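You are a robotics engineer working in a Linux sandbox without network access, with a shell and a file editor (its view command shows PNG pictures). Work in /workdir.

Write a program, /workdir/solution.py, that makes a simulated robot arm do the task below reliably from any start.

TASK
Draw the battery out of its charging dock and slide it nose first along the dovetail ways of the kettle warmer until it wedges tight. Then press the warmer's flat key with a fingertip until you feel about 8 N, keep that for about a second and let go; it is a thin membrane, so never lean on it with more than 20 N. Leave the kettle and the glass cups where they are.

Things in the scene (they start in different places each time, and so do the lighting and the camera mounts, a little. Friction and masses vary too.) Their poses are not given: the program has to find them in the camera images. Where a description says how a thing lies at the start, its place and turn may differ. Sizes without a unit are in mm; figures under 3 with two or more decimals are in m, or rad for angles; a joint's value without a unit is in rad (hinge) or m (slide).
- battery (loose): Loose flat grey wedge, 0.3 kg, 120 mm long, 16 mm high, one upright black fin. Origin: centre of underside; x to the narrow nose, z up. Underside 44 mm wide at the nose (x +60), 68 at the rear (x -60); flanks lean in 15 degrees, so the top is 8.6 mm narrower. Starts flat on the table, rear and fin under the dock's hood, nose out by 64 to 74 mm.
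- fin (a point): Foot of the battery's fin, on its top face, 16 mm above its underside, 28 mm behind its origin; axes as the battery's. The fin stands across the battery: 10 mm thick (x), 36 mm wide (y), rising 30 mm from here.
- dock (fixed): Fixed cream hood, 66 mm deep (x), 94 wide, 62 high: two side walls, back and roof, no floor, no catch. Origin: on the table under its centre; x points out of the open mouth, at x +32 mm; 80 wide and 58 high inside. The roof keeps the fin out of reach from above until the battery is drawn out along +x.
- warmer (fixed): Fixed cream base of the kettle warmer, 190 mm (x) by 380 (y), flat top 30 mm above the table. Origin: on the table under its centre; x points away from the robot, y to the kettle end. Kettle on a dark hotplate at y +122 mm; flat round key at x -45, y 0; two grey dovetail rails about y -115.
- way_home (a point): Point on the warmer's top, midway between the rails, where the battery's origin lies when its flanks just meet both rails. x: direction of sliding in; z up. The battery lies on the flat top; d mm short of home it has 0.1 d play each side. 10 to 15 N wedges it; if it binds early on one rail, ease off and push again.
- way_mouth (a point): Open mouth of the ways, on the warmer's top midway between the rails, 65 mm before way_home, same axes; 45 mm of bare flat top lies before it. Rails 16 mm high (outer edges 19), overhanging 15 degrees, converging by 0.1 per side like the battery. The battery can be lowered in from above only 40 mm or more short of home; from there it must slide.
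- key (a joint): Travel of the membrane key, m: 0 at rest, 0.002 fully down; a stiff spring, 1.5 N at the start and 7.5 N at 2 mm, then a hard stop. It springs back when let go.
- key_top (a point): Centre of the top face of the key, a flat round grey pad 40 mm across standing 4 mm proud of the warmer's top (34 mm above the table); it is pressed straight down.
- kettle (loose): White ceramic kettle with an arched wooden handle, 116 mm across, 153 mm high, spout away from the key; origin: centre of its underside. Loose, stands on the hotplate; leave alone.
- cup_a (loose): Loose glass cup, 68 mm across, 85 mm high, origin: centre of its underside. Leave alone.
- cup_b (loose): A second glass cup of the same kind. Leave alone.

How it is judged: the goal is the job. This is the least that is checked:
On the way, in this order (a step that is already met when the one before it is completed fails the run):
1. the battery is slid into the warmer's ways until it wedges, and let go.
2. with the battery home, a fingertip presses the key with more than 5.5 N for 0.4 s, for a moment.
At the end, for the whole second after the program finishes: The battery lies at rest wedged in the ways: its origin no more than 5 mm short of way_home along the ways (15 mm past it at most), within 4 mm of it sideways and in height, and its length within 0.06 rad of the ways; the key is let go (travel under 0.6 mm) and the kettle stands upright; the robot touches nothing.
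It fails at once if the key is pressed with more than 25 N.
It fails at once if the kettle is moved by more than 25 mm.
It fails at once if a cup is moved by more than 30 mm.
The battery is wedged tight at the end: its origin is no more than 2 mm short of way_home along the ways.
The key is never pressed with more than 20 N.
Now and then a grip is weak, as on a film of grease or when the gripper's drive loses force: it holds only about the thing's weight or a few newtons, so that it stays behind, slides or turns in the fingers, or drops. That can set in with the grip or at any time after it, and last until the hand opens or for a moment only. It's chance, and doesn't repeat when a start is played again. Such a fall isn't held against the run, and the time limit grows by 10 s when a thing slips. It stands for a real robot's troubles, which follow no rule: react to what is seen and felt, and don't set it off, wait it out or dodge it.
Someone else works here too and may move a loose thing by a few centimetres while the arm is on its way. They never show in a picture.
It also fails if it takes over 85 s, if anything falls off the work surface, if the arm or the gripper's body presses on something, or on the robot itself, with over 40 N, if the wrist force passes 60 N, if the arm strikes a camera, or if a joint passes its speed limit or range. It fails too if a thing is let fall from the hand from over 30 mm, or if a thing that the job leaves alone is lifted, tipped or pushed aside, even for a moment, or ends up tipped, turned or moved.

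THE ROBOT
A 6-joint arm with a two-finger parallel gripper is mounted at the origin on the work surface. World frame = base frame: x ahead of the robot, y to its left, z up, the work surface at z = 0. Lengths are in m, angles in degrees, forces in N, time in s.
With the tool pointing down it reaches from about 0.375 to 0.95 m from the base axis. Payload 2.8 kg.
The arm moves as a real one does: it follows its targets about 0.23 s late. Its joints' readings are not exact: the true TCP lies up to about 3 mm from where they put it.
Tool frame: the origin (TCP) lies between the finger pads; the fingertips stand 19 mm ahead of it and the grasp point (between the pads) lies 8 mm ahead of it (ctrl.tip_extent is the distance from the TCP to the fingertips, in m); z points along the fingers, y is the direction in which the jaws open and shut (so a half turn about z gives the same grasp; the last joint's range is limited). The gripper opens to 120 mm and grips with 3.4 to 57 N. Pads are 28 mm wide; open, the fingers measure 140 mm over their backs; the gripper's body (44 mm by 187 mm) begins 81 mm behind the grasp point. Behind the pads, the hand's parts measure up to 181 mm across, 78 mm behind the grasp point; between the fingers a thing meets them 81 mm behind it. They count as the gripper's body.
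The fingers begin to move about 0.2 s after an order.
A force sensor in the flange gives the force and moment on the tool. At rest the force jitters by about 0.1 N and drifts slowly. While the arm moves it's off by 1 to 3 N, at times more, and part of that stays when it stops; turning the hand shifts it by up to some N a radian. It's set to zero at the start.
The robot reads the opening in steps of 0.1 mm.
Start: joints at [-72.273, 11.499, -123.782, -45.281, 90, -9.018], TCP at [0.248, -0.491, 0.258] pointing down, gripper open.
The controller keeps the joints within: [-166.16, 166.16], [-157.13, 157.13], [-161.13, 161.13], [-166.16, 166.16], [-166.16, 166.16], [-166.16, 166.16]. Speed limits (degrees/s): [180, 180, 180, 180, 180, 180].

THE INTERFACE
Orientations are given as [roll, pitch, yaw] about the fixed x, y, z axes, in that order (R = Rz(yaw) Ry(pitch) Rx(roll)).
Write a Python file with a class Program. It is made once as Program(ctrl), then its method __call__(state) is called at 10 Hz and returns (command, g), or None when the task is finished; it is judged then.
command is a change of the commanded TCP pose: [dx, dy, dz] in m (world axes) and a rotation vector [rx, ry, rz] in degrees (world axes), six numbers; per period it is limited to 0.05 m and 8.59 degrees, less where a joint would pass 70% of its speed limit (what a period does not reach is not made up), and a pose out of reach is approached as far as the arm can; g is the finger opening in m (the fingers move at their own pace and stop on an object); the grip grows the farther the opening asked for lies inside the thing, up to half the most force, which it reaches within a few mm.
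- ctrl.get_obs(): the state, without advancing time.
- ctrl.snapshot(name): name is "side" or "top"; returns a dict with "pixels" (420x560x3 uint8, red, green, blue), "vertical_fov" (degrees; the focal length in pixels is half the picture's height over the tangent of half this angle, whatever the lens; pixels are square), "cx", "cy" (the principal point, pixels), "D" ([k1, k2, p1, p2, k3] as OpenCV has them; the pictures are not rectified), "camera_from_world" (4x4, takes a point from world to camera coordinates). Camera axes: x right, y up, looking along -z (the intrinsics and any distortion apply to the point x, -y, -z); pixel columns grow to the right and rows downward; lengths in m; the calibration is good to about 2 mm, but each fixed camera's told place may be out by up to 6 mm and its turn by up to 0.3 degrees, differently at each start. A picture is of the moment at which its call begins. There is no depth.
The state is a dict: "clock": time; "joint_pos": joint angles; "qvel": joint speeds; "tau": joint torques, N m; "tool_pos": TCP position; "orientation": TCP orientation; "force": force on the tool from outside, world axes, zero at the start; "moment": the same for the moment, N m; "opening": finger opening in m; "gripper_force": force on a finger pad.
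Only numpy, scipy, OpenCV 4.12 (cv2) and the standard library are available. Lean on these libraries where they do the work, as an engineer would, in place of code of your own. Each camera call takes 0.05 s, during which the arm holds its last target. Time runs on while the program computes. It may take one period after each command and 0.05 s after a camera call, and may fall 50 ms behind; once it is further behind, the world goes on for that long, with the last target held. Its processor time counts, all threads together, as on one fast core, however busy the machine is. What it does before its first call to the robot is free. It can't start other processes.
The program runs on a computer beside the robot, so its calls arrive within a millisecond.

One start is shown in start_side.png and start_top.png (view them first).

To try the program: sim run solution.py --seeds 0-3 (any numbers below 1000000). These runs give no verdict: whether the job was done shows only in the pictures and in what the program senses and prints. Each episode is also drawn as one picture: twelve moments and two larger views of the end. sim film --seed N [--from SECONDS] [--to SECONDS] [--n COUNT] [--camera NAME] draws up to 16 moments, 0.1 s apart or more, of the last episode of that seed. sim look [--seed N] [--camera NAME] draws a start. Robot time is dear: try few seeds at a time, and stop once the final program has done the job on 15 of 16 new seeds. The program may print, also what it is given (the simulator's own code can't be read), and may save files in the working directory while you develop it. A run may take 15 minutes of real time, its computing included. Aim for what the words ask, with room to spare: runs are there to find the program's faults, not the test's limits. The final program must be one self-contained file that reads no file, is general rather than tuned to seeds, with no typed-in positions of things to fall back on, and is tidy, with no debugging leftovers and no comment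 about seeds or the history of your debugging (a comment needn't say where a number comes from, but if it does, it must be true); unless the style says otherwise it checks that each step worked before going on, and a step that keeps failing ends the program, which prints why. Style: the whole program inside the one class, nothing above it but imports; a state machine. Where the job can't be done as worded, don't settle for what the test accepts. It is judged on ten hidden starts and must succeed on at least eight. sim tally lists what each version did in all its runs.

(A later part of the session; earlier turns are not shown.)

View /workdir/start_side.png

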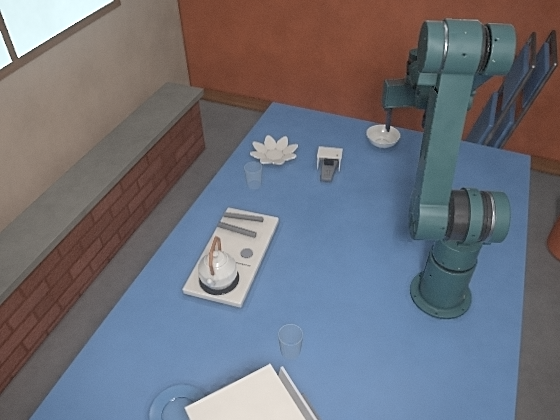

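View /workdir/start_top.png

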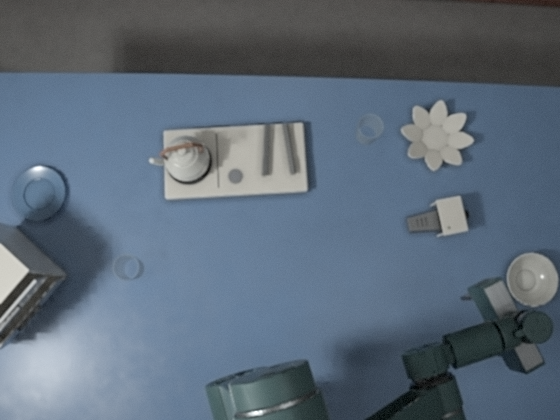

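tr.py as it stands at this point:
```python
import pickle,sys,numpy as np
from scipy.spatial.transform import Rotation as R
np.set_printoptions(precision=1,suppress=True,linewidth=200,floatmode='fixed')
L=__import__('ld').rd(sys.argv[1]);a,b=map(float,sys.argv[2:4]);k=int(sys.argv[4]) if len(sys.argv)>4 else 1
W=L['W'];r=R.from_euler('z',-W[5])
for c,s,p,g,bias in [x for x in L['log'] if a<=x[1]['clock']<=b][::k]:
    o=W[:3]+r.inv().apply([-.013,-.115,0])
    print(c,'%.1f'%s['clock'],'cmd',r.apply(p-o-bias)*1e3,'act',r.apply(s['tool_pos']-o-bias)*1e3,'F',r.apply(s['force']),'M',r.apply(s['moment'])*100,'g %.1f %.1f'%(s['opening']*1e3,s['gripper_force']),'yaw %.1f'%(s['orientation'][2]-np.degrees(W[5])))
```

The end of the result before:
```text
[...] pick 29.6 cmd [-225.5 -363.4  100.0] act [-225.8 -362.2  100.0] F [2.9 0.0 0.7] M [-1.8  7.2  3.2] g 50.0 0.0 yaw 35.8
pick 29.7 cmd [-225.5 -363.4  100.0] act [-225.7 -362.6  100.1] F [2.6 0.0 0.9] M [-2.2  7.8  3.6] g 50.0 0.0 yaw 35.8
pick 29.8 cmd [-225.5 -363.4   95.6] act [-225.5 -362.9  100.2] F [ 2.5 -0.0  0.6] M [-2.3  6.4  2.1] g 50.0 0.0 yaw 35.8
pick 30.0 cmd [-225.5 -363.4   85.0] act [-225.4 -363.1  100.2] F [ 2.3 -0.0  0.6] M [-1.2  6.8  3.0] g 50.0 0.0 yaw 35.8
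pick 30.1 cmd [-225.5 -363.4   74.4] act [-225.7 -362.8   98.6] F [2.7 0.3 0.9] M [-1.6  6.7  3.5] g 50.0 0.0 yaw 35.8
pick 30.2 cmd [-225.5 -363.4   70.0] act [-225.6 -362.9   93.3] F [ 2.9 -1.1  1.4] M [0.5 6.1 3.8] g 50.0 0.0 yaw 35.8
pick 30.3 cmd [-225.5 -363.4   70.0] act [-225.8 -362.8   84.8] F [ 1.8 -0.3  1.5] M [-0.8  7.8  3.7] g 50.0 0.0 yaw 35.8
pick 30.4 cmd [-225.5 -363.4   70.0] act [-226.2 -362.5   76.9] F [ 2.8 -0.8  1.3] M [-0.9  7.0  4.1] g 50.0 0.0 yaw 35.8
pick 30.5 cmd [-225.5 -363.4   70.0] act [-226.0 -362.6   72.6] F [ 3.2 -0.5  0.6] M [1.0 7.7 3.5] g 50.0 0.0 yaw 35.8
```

```bash
cd /workdir; python3 tr.py 2090172 43.2 48.5; echo; python3 tr.py 2090172 48.5 62 4; echo; python3 tr.py 10317880 27.6 31; python3 tr.py 10317880 31 43 3
```

```text
push 43.2 cmd [-86.7   0.2  70.2] act [-85.6   0.4  70.5] F [-0.3  0.7  0.8] M [-3.8 -0.1 -0.4] g 16.0 0.0 yaw -90.0
push 43.3 cmd [-86.7   0.2  70.2] act [-85.6   0.4  70.5] F [-0.2  0.8  0.6] M [-3.4  0.7 -0.8] g 16.0 0.0 yaw -90.0
push 43.4 cmd [-86.7   0.2  70.2] act [-85.6   0.4  70.5] F [0.0 0.5 0.5] M [-2.7  0.0 -0.5] g 16.0 0.0 yaw -90.0
push 43.5 cmd [-86.4   0.2  70.7] act [-85.6   0.4  70.5] F [-0.2  0.7  0.5] M [-2.8 -0.7  0.5] g 16.0 0.0 yaw -90.0
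push 43.6 cmd [-86.0   0.2  71.2] act [-85.6   0.4  70.5] F [0.1 0.6 0.4] M [-3.5 -0.1 -0.3] g 16.0 0.0 yaw -90.0
push 43.7 cmd [-85.5   0.2  71.7] act [-85.5   0.4  70.5] F [-0.3  0.5  0.6] M [-4.2 -0.0 -0.3] g 16.0 0.0 yaw -90.0
push 43.8 cmd [-84.8   0.2  72.1] act [-85.6   0.4  70.5] F [0.1 0.6 0.3] M [-3.5 -0.3  0.2] g 16.0 0.0 yaw -90.0
push 43.9 cmd [-84.0   0.2  72.6] act [-85.6   0.4  70.5] F [-0.2  0.5  0.2] M [-3.7  0.1 -0.7] g 16.0 0.0 yaw -90.0
push 44.0 cmd [-83.1   0.2  73.1] act [-85.6   0.4  70.5] F [-0.0  0.6  0.2] M [-3.4 -0.5 -0.7] g 16.0 0.0 yaw -90.0
push 44.1 cmd [-82.1   0.2  73.0] act [-86.6   0.2  69.6] F [-0.3  1.0  0.6] M [-4.5 -0.4 -0.8] g 16.0 0.0 yaw -90.0
push 44.2 cmd [-81.0   0.2  73.0] act [-87.4   0.1  68.9] F [0.1 0.5 0.2] M [-2.6 -0.8 -1.0] g 16.0 0.0 yaw -90.0
push 44.3 cmd [-79.7   0.2  73.0] act [-86.8   0.3  69.6] F [-0.5  0.9 -0.1] M [-3.0  1.0 -0.7] g 16.0 0.0 yaw -90.0
push 44.4 cmd [-78.3   0.2  72.9] act [-84.1   0.6  71.3] F [-0.1  0.4  0.2] M [-3.7 -1.6 -0.5] g 16.0 0.0 yaw -90.0
push 44.5 cmd [-77.4   0.1  73.3] act [-83.5   0.7  71.5] F [-8.2 -0.9  7.3] M [-32.6 168.7   3.7] g 16.0 4.0 yaw -90.0
push 44.6 cmd [-75.8   0.1  73.2] act [-82.4   1.0  71.5] F [-2.4  0.3 -0.7] M [-6.6 41.5 -1.3] g 16.1 1.1 yaw -90.0
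push 44.7 cmd [-74.0   0.1  73.0] act [-80.3   1.2  72.3] F [-1.9  0.3 -1.4] M [-7.0 28.9 -0.3] g 16.0 0.8 yaw -90.0
push 44.8 cmd [-72.2   0.1  72.9] act [-78.4   1.3  73.0] F [-2.5  0.5 -1.3] M [-1.5 27.1  1.3] g 16.0 0.7 yaw -89.9
push 44.9 cmd [-70.2   0.1  72.7] act [-76.1   1.0  73.8] F [-2.7  1.2 -1.2] M [-2.8 34.7  1.1] g 16.0 1.0 yaw -90.0
push 45.0 cmd [-68.1   0.1  72.6] act [-73.8   0.8  74.7] F [-1.8  0.8 -1.4] M [-1.6 27.0  0.8] g 16.0 0.6 yaw -90.0
push 45.1 cmd [-65.9   0.1  72.5] act [-71.4   0.7  75.4] F [-1.8  1.1 -0.6] M [-3.9 29.4  1.2] g 16.0 0.8 yaw -90.0
push 45.2 cmd [-66.4   0.0  73.4] act [-70.4   0.9  75.3] F [-16.4  -1.4  17.8] M [-49.0 338.7  -3.1] g 16.1 7.8 yaw -90.0
push 45.3 cmd [-66.8  -0.1  74.3] act [-68.5   1.1  75.3] F [-15.4  -0.9  16.9] M [-37.4 325.4  -4.1] g 16.2 7.5 yaw -90.0
push 45.4 cmd [-66.4  -0.1  74.9] act [-67.1   1.1  75.3] F [-11.8  -0.4  11.8] M [-16.5 238.7  -2.5] g 16.1 5.5 yaw -90.0
push 45.5 cmd [-66.0  -0.1  75.5] act [-66.8   1.1  75.3] F [-11.7   0.4  12.2] M [-13.8 239.8  -1.5] g 16.1 5.5 yaw -89.9
push 45.6 cmd [-65.9  -0.1  76.3] act [-66.8   1.1  75.3] F [-12.7   0.3  14.6] M [-13.5 261.0  -2.1] g 16.1 6.0 yaw -89.9
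push 45.7 cmd [-64.2  -0.1  76.6] act [-66.8   1.1  74.9] F [-7.7  1.0  7.9] M [  3.9 154.8  -1.8] g 16.1 3.6 yaw -89.9
push 45.8 cmd [-62.2  -0.1  76.9] act [-66.8   1.0  74.5] F [-7.0  1.8  6.0] M [ 12.0 133.4  -1.6] g 16.1 3.1 yaw -90.0
push 45.9 cmd [-62.1  -0.1  77.5] act [-66.8   1.0  74.5] F [-12.8   1.1  12.4] M [ -3.4 249.7  -3.1] g 16.1 5.9 yaw -89.9
push 46.0 cmd [-62.6  -0.1  78.6] act [-66.7   1.1  74.5] F [-20.7  -0.3  20.8] M [-28.2 417.1  -3.6] g 16.2 9.9 yaw -89.9
push 46.1 cmd [-66.6   1.1  74.4] act [-66.6   1.1  74.4] F [-25.7  -1.3  26.7] M [-45.7 527.9  -4.7] g 16.2 12.5 yaw -89.9
push 46.2 cmd [-66.6   1.1  74.4] act [-65.0   0.9  74.5] F [-2.7  1.3  1.1] M [15.9 51.5  1.8] g 16.1 1.5 yaw -89.9
push 46.3 cmd [-66.6   1.1  74.4] act [-64.5   0.5  74.8] F [-2.8 -0.2  1.8] M [-24.9  42.6   3.4] g 16.0 1.1 yaw -89.9
push 46.4 cmd [-66.6   1.1  74.4] act [-63.7   0.6  75.5] F [-0.8  0.6  1.3] M [-4.5 -0.6  0.0] g 22.2 0.0 yaw -89.9
push 46.5 cmd [-66.6   1.1  74.4] act [-62.6   0.7  76.6] F [0.0 1.0 0.8] M [-5.4 -5.3  0.2] g 23.1 0.0 yaw -90.0
push 46.6 cmd [-66.6   1.1  74.4] act [-64.2   0.6  75.8] F [-0.1  0.6 -0.3] M [-3.9  2.0 -0.5] g 23.2 0.0 yaw -90.0
push 46.7 cmd [-66.6   1.1  74.4] act [-64.9   0.5  75.6] F [0.0 0.7 0.5] M [-1.7  0.8 -0.6] g 23.2 0.0 yaw -90.0
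push 46.8 cmd [-66.6   1.1  74.4] act [-65.4   0.4  75.4] F [0.2 0.8 0.3] M [-4.4  0.3 -0.2] g 23.2 0.0 yaw -90.1
push 46.9 cmd [-66.6   1.1  74.4] act [-65.6   0.3  75.3] F [0.4 0.4 0.3] M [-3.9  0.4 -0.4] g 23.2 0.0 yaw -90.1
push 47.0 cmd [-66.3   1.1  74.9] act [-65.8   0.4  75.3] F [0.2 0.6 0.1] M [-3.3  0.6 -1.0] g 23.2 0.0 yaw -90.1
push 47.1 cmd [-65.9   1.1  75.4] act [-65.9   0.4  75.3] F [0.2 0.4 0.3] M [-3.0  1.3 -1.0] g 23.2 0.0 yaw -90.1
push 47.2 cmd [-65.4   1.0  75.9] act [-65.8   0.3  75.3] F [0.1 0.5 0.3] M [-3.7 -0.2 -1.2] g 23.2 0.0 yaw -90.1
push 47.3 cmd [-64.7   1.0  76.4] act [-65.9   0.5  75.2] F [0.2 0.4 0.3] M [-3.7  0.5 -0.3] g 23.2 0.0 yaw -90.1
push 47.4 cmd [-63.9   1.0  76.9] act [-66.0   1.0  75.3] F [0.3 0.5 0.7] M [-2.9  1.5 -0.9] g 23.2 0.0 yaw -90.0
push 47.5 cmd [-63.0   1.0  77.4] act [-66.1   1.2  75.3] F [0.1 0.4 0.7] M [-2.4  0.7 -0.1] g 23.2 0.0 yaw -90.0
push 47.6 cmd [-62.0   1.0  77.4] act [-66.8   1.0  74.6] F [0.2 0.6 0.4] M [-3.3 -0.5 -0.6] g 23.2 0.0 yaw -90.0
push 47.7 cmd [-60.9   1.0  77.4] act [-67.0   1.1  74.0] F [-0.3  0.9  0.5] M [-3.2  1.3 -0.3] g 23.2 0.0 yaw -90.0
push 47.8 cmd [-59.6   1.0  77.4] act [-64.9   1.3  75.0] F [0.3 0.5 0.3] M [-2.3 -0.6 -1.2] g 23.2 0.0 yaw -90.0
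push 47.9 cmd [-58.2   1.1  77.3] act [-63.5   1.5  75.4] F [-0.3  0.9  0.4] M [-4.7 -1.6  0.2] g 23.2 0.0 yaw -90.0
push 48.0 cmd [-56.7   1.1  77.3] act [-62.0   1.7  76.0] F [-0.2  0.9  0.3] M [-4.7 -1.0 -0.1] g 23.2 0.0 yaw -90.0
push 48.1 cmd [-55.1   1.1  77.5] act [-60.9   1.9  76.4] F [-3.7  0.6  3.3] M [-14.0  67.4   3.6] g 23.2 1.6 yaw -90.0
push 48.2 cmd [-53.5   1.1  77.6] act [-60.4   2.1  76.4] F [-5.3  0.6  2.9] M [-10.9  92.1   1.9] g 23.3 2.1 yaw -90.0
push 48.3 cmd [-51.7   1.1  77.5] act [-58.0   2.3  77.3] F [-2.2  0.6 -1.4] M [-10.5  29.9  -0.4] g 23.2 0.8 yaw -89.9
push 48.4 cmd [-49.7   1.1  77.3] act [-55.7   2.6  78.3] F [-2.5  0.7 -1.1] M [-6.9 28.2 -0.1] g 23.2 0.7 yaw -89.9

push 48.5 cmd [-47.6   1.1  77.2] act [-53.6   2.9  79.0] F [-2.1  0.5 -1.0] M [-8.7 33.0 -0.5] g 23.2 0.9 yaw -89.9
push 48.9 cmd [-44.3   0.8  79.2] act [-48.5   3.7  78.9] F [-6.5 -0.2  5.0] M [-21.6 131.1  -3.6] g 23.3 3.0 yaw -89.8
push 49.3 cmd [-34.6   0.9  79.3] act [-42.4   2.3  79.4] F [-5.7  1.3  4.1] M [ 12.5 113.7   1.2] g 23.3 2.6 yaw -89.9
push 49.7 cmd [-26.3   1.0  80.0] act [-33.6   1.7  79.4] F [-5.0  0.8  1.5] M [ 1.7 77.7  0.1] g 23.2 1.9 yaw -90.0
push 50.1 cmd [-16.4   1.1  79.6] act [-24.4   1.1  79.5] F [-2.2  0.5 -1.4] M [-3.7 31.8  1.1] g 23.2 0.8 yaw -90.0
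push 50.5 cmd [-8.9  1.1 79.6] act [-14.9   1.4  79.4] F [-4.9  0.1  2.3] M [-5.7 80.9  0.9] g 23.2 2.0 yaw -90.0
push 50.9 cmd [-4.8  1.0 80.1] act [-8.3  1.3 79.4] F [-5.7 -0.1  3.3] M [-11.3 105.8  -4.3] g 23.3 2.5 yaw -90.0
push 51.3 cmd [-1.8  1.0 79.8] act [-4.2  1.0 79.6] F [-2.4  0.9 -1.1] M [-10.8  31.3  -1.1] g 23.2 0.8 yaw -90.0
push 51.7 cmd [ 0.0  1.0 79.6] act [-1.6  1.1 79.6] F [-4.7 -0.1  1.3] M [-19.8  83.7  -3.6] g 23.2 2.0 yaw -90.0
push 52.1 cmd [ 1.2  0.7 80.2] act [-0.1  1.0 79.6] F [-5.3 -0.0  1.9] M [-22.8  91.2  -3.7] g 23.3 2.2 yaw -90.0
push 52.5 cmd [ 2.8  0.7 79.7] act [ 1.4  0.9 79.7] F [-2.8  0.4 -1.2] M [-17.0  36.3  -0.9] g 23.2 1.0 yaw -90.0
push 52.9 cmd [ 4.2  0.4 80.0] act [ 2.8  0.7 79.6] F [-6.6 -0.7  3.8] M [-42.6 134.1  -5.4] g 23.3 3.2 yaw -90.0
push 53.3 cmd [ 5.7  0.3 80.0] act [ 4.3  0.6 79.7] F [-3.5 -0.0 -0.5] M [-30.2  55.2  -1.4] g 23.2 1.4 yaw -90.0
push 53.7 cmd [ 7.3 -0.0 79.7] act [ 5.9  0.4 79.6] F [-4.6 -1.4  0.6] M [-38.1  81.1  -2.9] g 23.2 2.0 yaw -90.0
push 54.1 cmd [ 8.7 -0.4 79.9] act [ 7.5  0.3 79.6] F [-5.1 -1.0  0.9] M [-38.7  90.5  -3.1] g 23.3 2.2 yaw -90.0
push 54.5 cmd [ 9.4 -0.7 80.6] act [ 7.9  0.3 79.6] F [-12.1  -1.1   7.1] M [-51.5 239.8  -9.2] g 23.3 5.6 yaw -90.0
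push 54.9 cmd [ 9.4 -1.0 82.2] act [ 7.9  0.2 79.5] F [-13.0  -0.8   9.2] M [-40.7 260.1 -10.6] g 23.3 6.1 yaw -90.0
push 55.3 cmd [ 9.5 -1.2 84.1] act [ 7.9  0.2 79.5] F [-11.4  -0.2  10.0] M [-28.5 228.1  -9.5] g 23.3 5.3 yaw -90.0
push 55.7 cmd [10.3 -1.2 84.7] act [ 7.9  0.2 79.5] F [-6.8  0.6  5.0] M [ -7.0 130.8  -6.4] g 23.3 3.1 yaw -89.9
push 56.1 cmd [10.9 -1.3 84.7] act [ 7.9  0.2 79.5] F [-11.3   0.3   7.8] M [-17.4 218.3  -9.7] g 23.3 5.1 yaw -89.9
push 56.5 cmd [10.9 -1.3 84.7] act [ 8.0  0.2 79.5] F [-13.0   0.1   9.2] M [-22.9 263.8 -11.5] g 23.3 6.2 yaw -89.9
push 56.9 cmd [10.8 -1.4 84.7] act [ 8.0  0.2 79.5] F [-13.3   0.1   9.3] M [-19.4 267.7 -11.3] g 23.3 6.3 yaw -89.9
push 57.3 cmd [10.7 -1.5 84.7] act [ 8.0  0.2 79.5] F [-13.3   0.4   9.4] M [-17.4 269.7 -11.8] g 23.3 6.3 yaw -89.9
push 57.7 cmd [10.6 -1.6 84.7] act [ 8.0  0.2 79.5] F [-13.3   0.3   9.6] M [-16.5 270.4 -12.4] g 23.3 6.4 yaw -89.9
push 58.1 cmd [10.5 -1.6 84.7] act [ 8.0  0.2 79.5] F [-13.4   0.5   9.4] M [-15.4 270.9 -12.0] g 23.3 6.4 yaw -89.9
push 58.5 cmd [10.4 -1.6 84.7] act [ 8.0  0.2 79.5] F [-13.4   0.5   9.5] M [-15.7 271.5 -11.2] g 23.3 6.4 yaw -89.9
push 58.9 cmd [10.2 -1.6 84.7] act [ 8.0  0.2 79.5] F [-13.4   0.6   9.5] M [-15.4 271.0 -11.7] g 23.3 6.4 yaw -89.9
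push 59.3 cmd [10.1 -1.6 84.7] act [ 8.0  0.2 79.5] F [-13.4   0.5   9.5] M [-16.1 271.2 -12.1] g 23.3 6.4 yaw -89.9
push 59.7 cmd [10.0 -1.6 84.7] act [ 8.0  0.2 79.5] F [-13.4   0.5   9.5] M [-15.6 270.9 -12.2] g 23.3 6.4 yaw -89.9
push 60.1 cmd [ 9.8 -1.6 84.7] act [ 8.0  0.2 79.5] F [-13.4   0.7   9.5] M [-16.3 271.5 -12.5] g 23.3 6.4 yaw -89.9
push 60.5 cmd [ 9.7 -1.6 84.7] act [ 8.0  0.2 79.5] F [-13.4   0.7   9.5] M [-16.0 271.0 -12.5] g 23.3 6.4 yaw -89.9
push 60.9 cmd [ 9.6 -1.6 84.7] act [ 8.0  0.2 79.5] F [-13.4   0.6   9.5] M [-15.4 271.3 -12.2] g 23.3 6.4 yaw -89.9
push 61.3 cmd [ 9.5 -1.5 84.7] act [ 8.0  0.2 79.5] F [-12.9   0.8   9.3] M [-14.7 265.2 -12.1] g 23.3 6.2 yaw -89.9
push 61.7 cmd [ 9.8 -1.5 84.7] act [ 8.0  0.2 79.5] F [-11.1   0.9   5.7] M [ -6.2 218.3 -10.2] g 23.3 5.2 yaw -89.9

push 27.6 cmd [-86.7   0.2  70.5] act [-85.5   0.0  70.7] F [-0.4 -0.5  1.1] M [-0.5 -1.2  0.1] g 16.0 0.0 yaw -90.0
push 27.7 cmd [-86.4   0.2  71.0] act [-85.5   0.0  70.7] F [-0.2 -0.5  0.9] M [-0.5 -1.5 -0.2] g 16.0 0.0 yaw -90.0
push 27.8 cmd [-86.0   0.1  71.5] act [-85.5   0.0  70.6] F [-0.3 -0.6  0.9] M [ 0.1 -0.5 -0.6] g 16.0 0.0 yaw -90.0
push 27.9 cmd [-85.4   0.1  72.0] act [-85.5   0.1  70.6] F [-0.4 -0.5  0.9] M [ 0.3 -0.8 -0.4] g 16.0 0.0 yaw -90.0
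push 28.0 cmd [-84.8   0.1  72.4] act [-85.5   0.3  70.6] F [-0.1 -0.4  0.9] M [ 1.4 -0.5 -1.0] g 16.0 0.0 yaw -90.0
push 28.1 cmd [-84.0   0.1  72.9] act [-85.5   0.4  70.6] F [-0.2 -0.8  0.7] M [ 0.4 -0.6 -1.2] g 16.0 0.0 yaw -90.0
push 28.2 cmd [-83.1   0.1  73.4] act [-86.2   0.5  70.5] F [-0.5 -0.8  0.7] M [ 0.0  0.8 -1.0] g 16.0 0.0 yaw -90.0
push 28.3 cmd [-82.1   0.1  73.3] act [-86.2   0.5  71.2] F [-0.4 -0.8  0.6] M [-0.0 -1.0 -1.6] g 16.0 0.0 yaw -90.0
push 28.4 cmd [-80.9   0.1  73.3] act [-86.3   0.5  71.9] F [-0.7 -0.5  0.2] M [-0.9  1.1 -0.4] g 16.0 0.0 yaw -90.0
push 28.5 cmd [-79.7   0.1  73.2] act [-84.5   0.3  72.6] F [-0.2 -0.5  0.5] M [-1.1 -0.7  1.1] g 16.0 0.0 yaw -90.0
push 28.6 cmd [-78.3   0.1  73.4] act [-83.5   0.2  72.8] F [-5.1  0.3  4.9] M [ 7.3 94.9  2.3] g 16.0 2.3 yaw -90.0
push 28.7 cmd [-78.0   0.1  74.0] act [-83.5   0.2  72.8] F [-11.9  -0.4  12.2] M [ -2.3 230.6   1.1] g 16.1 5.5 yaw -90.0
push 28.8 cmd [-78.3   0.1  75.0] act [-83.4   0.2  72.7] F [-16.9  -0.7  18.1] M [ -8.9 338.4  -1.9] g 16.1 8.1 yaw -89.9
push 28.9 cmd [-77.0   0.1  75.1] act [-82.5   0.4  72.7] F [-7.4 -1.0  3.9] M [-12.6 111.2  -2.6] g 16.1 2.6 yaw -90.0
push 29.0 cmd [-75.2   0.1  74.9] act [-79.4   0.3  73.7] F [-2.7 -0.7 -0.8] M [-5.0 27.9 -0.9] g 16.0 0.8 yaw -90.0
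push 29.1 cmd [-73.2   0.1  74.8] act [-78.7   0.3  74.1] F [-2.8 -0.6 -1.0] M [ 1.4 30.1 -0.6] g 16.0 0.8 yaw -90.0
push 29.2 cmd [-71.1   0.1  74.7] act [-77.1   0.1  74.6] F [-2.7 -0.1 -0.6] M [ 2.3 27.9  0.5] g 16.0 0.7 yaw -90.0
push 29.3 cmd [-68.9   0.1  74.5] act [-75.3  -0.1  74.7] F [-3.1 -0.9 -1.1] M [ 3.7 33.9 -0.5] g 16.0 0.9 yaw -90.0
push 29.4 cmd [-66.5   0.0  74.4] act [-73.3  -0.0  74.7] F [-2.2 -0.6 -0.2] M [-1.8 30.1 -0.6] g 16.0 0.8 yaw -90.0
push 29.5 cmd [-64.1   0.0  74.5] act [-71.4   0.0  74.7] F [-4.9 -0.6  2.9] M [-0.4 84.6 -1.0] g 16.0 2.0 yaw -90.0
push 29.6 cmd [-62.4   0.0  74.8] act [-69.7   0.0  74.7] F [-8.0 -0.7  7.7] M [  0.3 170.5  -2.2] g 16.1 3.9 yaw -90.0
push 29.7 cmd [-61.2   0.0  75.3] act [-67.7   0.0  74.7] F [-9.4 -0.4  9.3] M [ -0.2 185.3  -2.4] g 16.1 4.3 yaw -90.0
push 29.8 cmd [-58.8   0.0  75.3] act [-65.2   0.1  74.7] F [-5.8 -0.1  2.8] M [-1.9 85.3  0.2] g 16.1 2.0 yaw -90.0
push 29.9 cmd [-56.3   0.0  75.2] act [-62.7   0.0  74.9] F [-2.4 -0.6 -0.5] M [ 1.4 26.4 -1.1] g 16.0 0.7 yaw -90.0
push 30.0 cmd [-53.8   0.0  75.1] act [-60.9   0.0  75.1] F [-3.2 -0.3 -0.3] M [ 0.6 35.4 -0.5] g 16.0 0.9 yaw -90.0
push 30.1 cmd [-51.3   0.0  75.0] act [-58.7  -0.0  75.2] F [-2.6 -0.4 -1.0] M [ 0.1 30.6  1.0] g 16.0 0.8 yaw -90.0
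push 30.2 cmd [-48.8   0.0  74.8] act [-56.4  -0.0  75.2] F [-3.5 -1.0 -0.9] M [ 0.1 34.4 -0.7] g 16.0 0.9 yaw -90.0
push 30.3 cmd [-46.3   0.0  74.9] act [-54.1  -0.0  75.2] F [-4.8 -0.6  2.7] M [ 0.1 84.7 -1.1] g 16.0 2.0 yaw -90.0
push 30.4 cmd [-44.5   0.0  75.3] act [-52.0  -0.1  75.2] F [-7.6 -0.3  7.7] M [  0.9 153.3  -2.4] g 16.1 3.6 yaw -90.0
push 30.5 cmd [-43.4   0.0  75.8] act [-49.8  -0.1  75.2] F [-9.8 -0.5 10.8] M [  1.1 198.8  -2.5] g 16.1 4.6 yaw -90.0
push 30.6 cmd [-42.3  -0.0  76.1] act [-47.9  -0.1  75.1] F [-9.9 -1.4  7.9] M [ -6.1 170.7  -3.8] g 16.1 3.9 yaw -90.0
push 30.7 cmd [-39.8  -0.0  76.0] act [-44.9  -0.1  75.4] F [-2.2 -0.9 -0.6] M [ 0.7 26.2 -1.0] g 16.0 0.7 yaw -90.0
push 30.8 cmd [-37.3  -0.1  75.9] act [-43.5  -0.1  75.7] F [-2.4 -0.7 -0.9] M [ 0.1 30.2 -0.4] g 16.0 0.7 yaw -90.0
push 30.9 cmd [-34.8  -0.1  75.7] act [-41.9  -0.1  75.9] F [-2.6 -0.3 -1.1] M [-0.1 29.8 -0.0] g 16.0 0.7 yaw -90.0
push 31.0 cmd [-32.3  -0.1  75.6] act [-39.7  -0.1  76.0] F [-2.4 -1.1 -0.6] M [ 0.8 29.0 -1.6] g 16.0 0.7 yaw -90.0
push 31.3 cmd [-24.8  -0.1  75.2] act [-32.0  -0.0  76.6] F [-2.9 -0.4 -0.4] M [ 0.6 31.7  0.2] g 16.0 0.9 yaw -90.0
push 31.6 cmd [-17.9  -0.1  74.8] act [-23.8  -0.1  77.5] F [-2.8  0.1 -0.6] M [ 0.3 38.7  1.4] g 16.0 1.0 yaw -90.0
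push 31.9 cmd [-15.9  -0.1  76.0] act [-18.6  -0.1  76.6] F [-6.9 -0.9  4.5] M [ -3.1 110.8  -2.5] g 16.1 2.6 yaw -90.0
push 32.2 cmd [-14.4  -0.1  77.3] act [-16.8  -0.1  76.1] F [-8.2 -0.6  6.7] M [ -7.5 146.7  -5.6] g 16.1 3.6 yaw -90.0
push 32.5 cmd [-13.0  -0.2  78.8] act [-16.3  -0.1  75.6] F [-13.0  -0.7  13.8] M [  1.6 254.5 -10.7] g 16.1 6.0 yaw -90.0
push 32.8 cmd [-10.6  -0.2  79.3] act [-14.7  -0.1  75.4] F [-2.0 -0.3 -1.5] M [-1.2 25.5 -1.9] g 16.0 0.8 yaw -90.0
push 33.1 cmd [-7.6 -0.3 78.9] act [-10.8  -0.1  78.4] F [-2.7 -1.0 -1.0] M [-3.2 29.2 -2.1] g 16.0 0.8 yaw -90.0
push 33.4 cmd [-5.5 -0.4 78.5] act [-7.4 -0.2 79.3] F [-2.2 -0.7 -0.6] M [-4.0 30.8 -1.3] g 16.0 0.8 yaw -90.0
push 33.7 cmd [-4.3 -0.4 78.1] act [-4.7 -0.3 80.0] F [-2.5 -0.9 -0.8] M [-3.6 30.2 -2.2] g 16.0 0.8 yaw -90.0
push 34.0 cmd [-3.1 -0.5 78.1] act [-3.0 -0.4 80.3] F [-6.7 -0.9  6.4] M [ -1.4 111.6  -6.1] g 16.0 2.6 yaw -90.0
push 34.3 cmd [-2.5 -0.5 79.4] act [-3.0 -0.3 79.4] F [-9.3 -0.5  9.7] M [  1.4 180.4 -10.0] g 16.1 4.2 yaw -90.0
push 34.6 cmd [-1.9 -0.5 80.7] act [-3.0 -0.3 78.8] F [-7.6 -0.6  7.3] M [  1.0 144.0  -9.1] g 16.1 3.4 yaw -90.0
push 34.9 cmd [-1.0 -0.5 80.7] act [-2.9 -0.3 78.4] F [-7.8 -0.5  8.1] M [ -0.5 143.4  -8.9] g 16.1 3.4 yaw -90.0
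push 35.2 cmd [-0.5 -0.5 80.7] act [-2.9 -0.3 78.1] F [-10.7  -0.8  10.8] M [  4.8 199.5 -12.0] g 16.1 4.8 yaw -90.0
push 35.5 cmd [-0.4 -0.5 80.7] act [-2.8 -0.3 78.0] F [-13.6  -0.4  14.2] M [  5.9 263.7 -13.8] g 16.1 6.2 yaw -90.0
push 35.8 cmd [-0.6 -0.5 80.7] act [-2.8 -0.3 78.0] F [-14.4  -0.4  15.0] M [  6.4 277.7 -14.1] g 16.1 6.6 yaw -90.0
push 36.1 cmd [-0.7 -0.5 80.7] act [-2.8 -0.3 78.0] F [-14.3  -0.3  15.0] M [  6.3 277.7 -14.8] g 16.1 6.6 yaw -90.0
push 36.4 cmd [-0.8 -0.5 80.7] act [-2.8 -0.3 78.0] F [-14.3  -0.3  15.2] M [  6.3 278.0 -14.2] g 16.1 6.6 yaw -90.0
push 36.7 cmd [-1.0 -0.5 80.7] act [-2.8 -0.3 78.0] F [-14.3  -0.2  15.1] M [  6.8 277.9 -14.1] g 16.1 6.6 yaw -90.0
push 37.0 cmd [-1.1 -0.5 80.7] act [-2.8 -0.3 78.0] F [-14.5  -0.4  15.2] M [  5.9 277.7 -14.7] g 16.1 6.6 yaw -90.0
push 37.3 cmd [-1.3 -0.5 80.7] act [-2.8 -0.3 78.0] F [-14.4  -0.4  15.1] M [  6.4 277.8 -13.8] g 16.1 6.6 yaw -90.0
push 37.6 cmd [-1.5 -0.4 80.7] act [-2.8 -0.3 78.0] F [-14.4  -0.4  15.2] M [  7.3 277.5 -14.5] g 16.1 6.6 yaw -90.0
push 37.9 cmd [-1.6 -0.4 80.7] act [-2.8 -0.3 78.0] F [-14.3  -0.3  15.3] M [  7.3 277.0 -14.2] g 16.1 6.6 yaw -90.0
push 38.2 cmd [-1.8 -0.4 80.7] act [-2.8 -0.3 78.0] F [-14.4  -0.5  15.0] M [  7.0 277.3 -15.0] g 16.1 6.6 yaw -90.0
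push 38.5 cmd [-1.9 -0.4 80.7] act [-2.8 -0.3 78.0] F [-14.5  -0.6  15.1] M [  6.5 277.2 -14.8] g 16.1 6.6 yaw -90.0
push 38.8 cmd [-2.1 -0.4 80.7] act [-2.8 -0.3 78.0] F [-14.3  -0.6  15.0] M [  6.8 277.5 -14.4] g 16.1 6.6 yaw -90.0
push 39.1 cmd [-2.2 -0.4 80.7] act [-2.8 -0.3 78.0] F [-14.4  -0.4  15.0] M [  6.9 277.9 -14.6] g 16.1 6.6 yaw -90.0
push 39.4 cmd [-2.3 -0.4 80.7] act [-2.8 -0.3 78.0] F [-14.2  -0.4  15.2] M [  7.0 277.8 -14.6] g 16.1 6.6 yaw -90.0
push 39.7 cmd [-2.5 -0.4 80.7] act [-2.8 -0.3 78.0] F [-14.4  -0.5  15.1] M [  6.6 277.1 -14.2] g 16.1 6.6 yaw -90.0
push 40.0 cmd [-2.7 -0.4 80.7] act [-2.8 -0.3 78.0] F [-14.5  -0.4  15.0] M [  6.9 278.1 -14.4] g 16.1 6.6 yaw -90.0
push 40.3 cmd [-2.8 -0.4 80.7] act [-2.8 -0.3 78.0] F [-14.3  -0.6  15.1] M [  6.7 277.6 -14.5] g 16.1 6.6 yaw -90.0
push 40.6 cmd [-3.0 -0.4 80.7] act [-2.8 -0.3 78.0] F [-14.4  -0.4  15.1] M [  7.0 277.8 -14.6] g 16.1 6.6 yaw -90.0
push 40.9 cmd [-3.1 -0.4 80.7] act [-2.8 -0.3 78.0] F [-14.3  -0.5  15.0] M [  6.8 277.9 -14.7] g 16.1 6.6 yaw -90.0
push 41.2 cmd [-3.3 -0.4 80.7] act [-2.8 -0.3 78.0] F [-14.4  -0.3  15.0] M [  6.8 277.9 -14.6] g 16.1 6.6 yaw -90.0
push 41.5 cmd [-3.4 -0.4 80.7] act [-2.8 -0.3 78.0] F [-14.5  -0.3  15.0] M [  6.9 277.5 -14.3] g 16.1 6.6 yaw -90.0
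push 41.8 cmd [-3.6 -0.4 80.7] act [-2.8 -0.3 78.0] F [-14.4  -0.5  15.2] M [  6.9 277.1 -14.1] g 16.1 6.6 yaw -90.0
push 42.1 cmd [-3.7 -0.4 80.7] act [-2.8 -0.3 78.0] F [-14.4  -0.4  14.9] M [  6.4 279.1 -14.4] g 16.1 6.6 yaw -90.0
push 42.4 cmd [-3.9 -0.4 80.7] act [-2.8 -0.3 78.0] F [-14.5  -0.5  15.0] M [  6.6 278.1 -14.7] g 16.1 6.6 yaw -90.0
push 42.7 cmd [-2.9 -0.3 77.9] act [-2.9 -0.3 77.9] F [-10.2  -0.8   9.9] M [  2.6 191.4 -11.2] g 16.1 4.6 yaw -90.0
```

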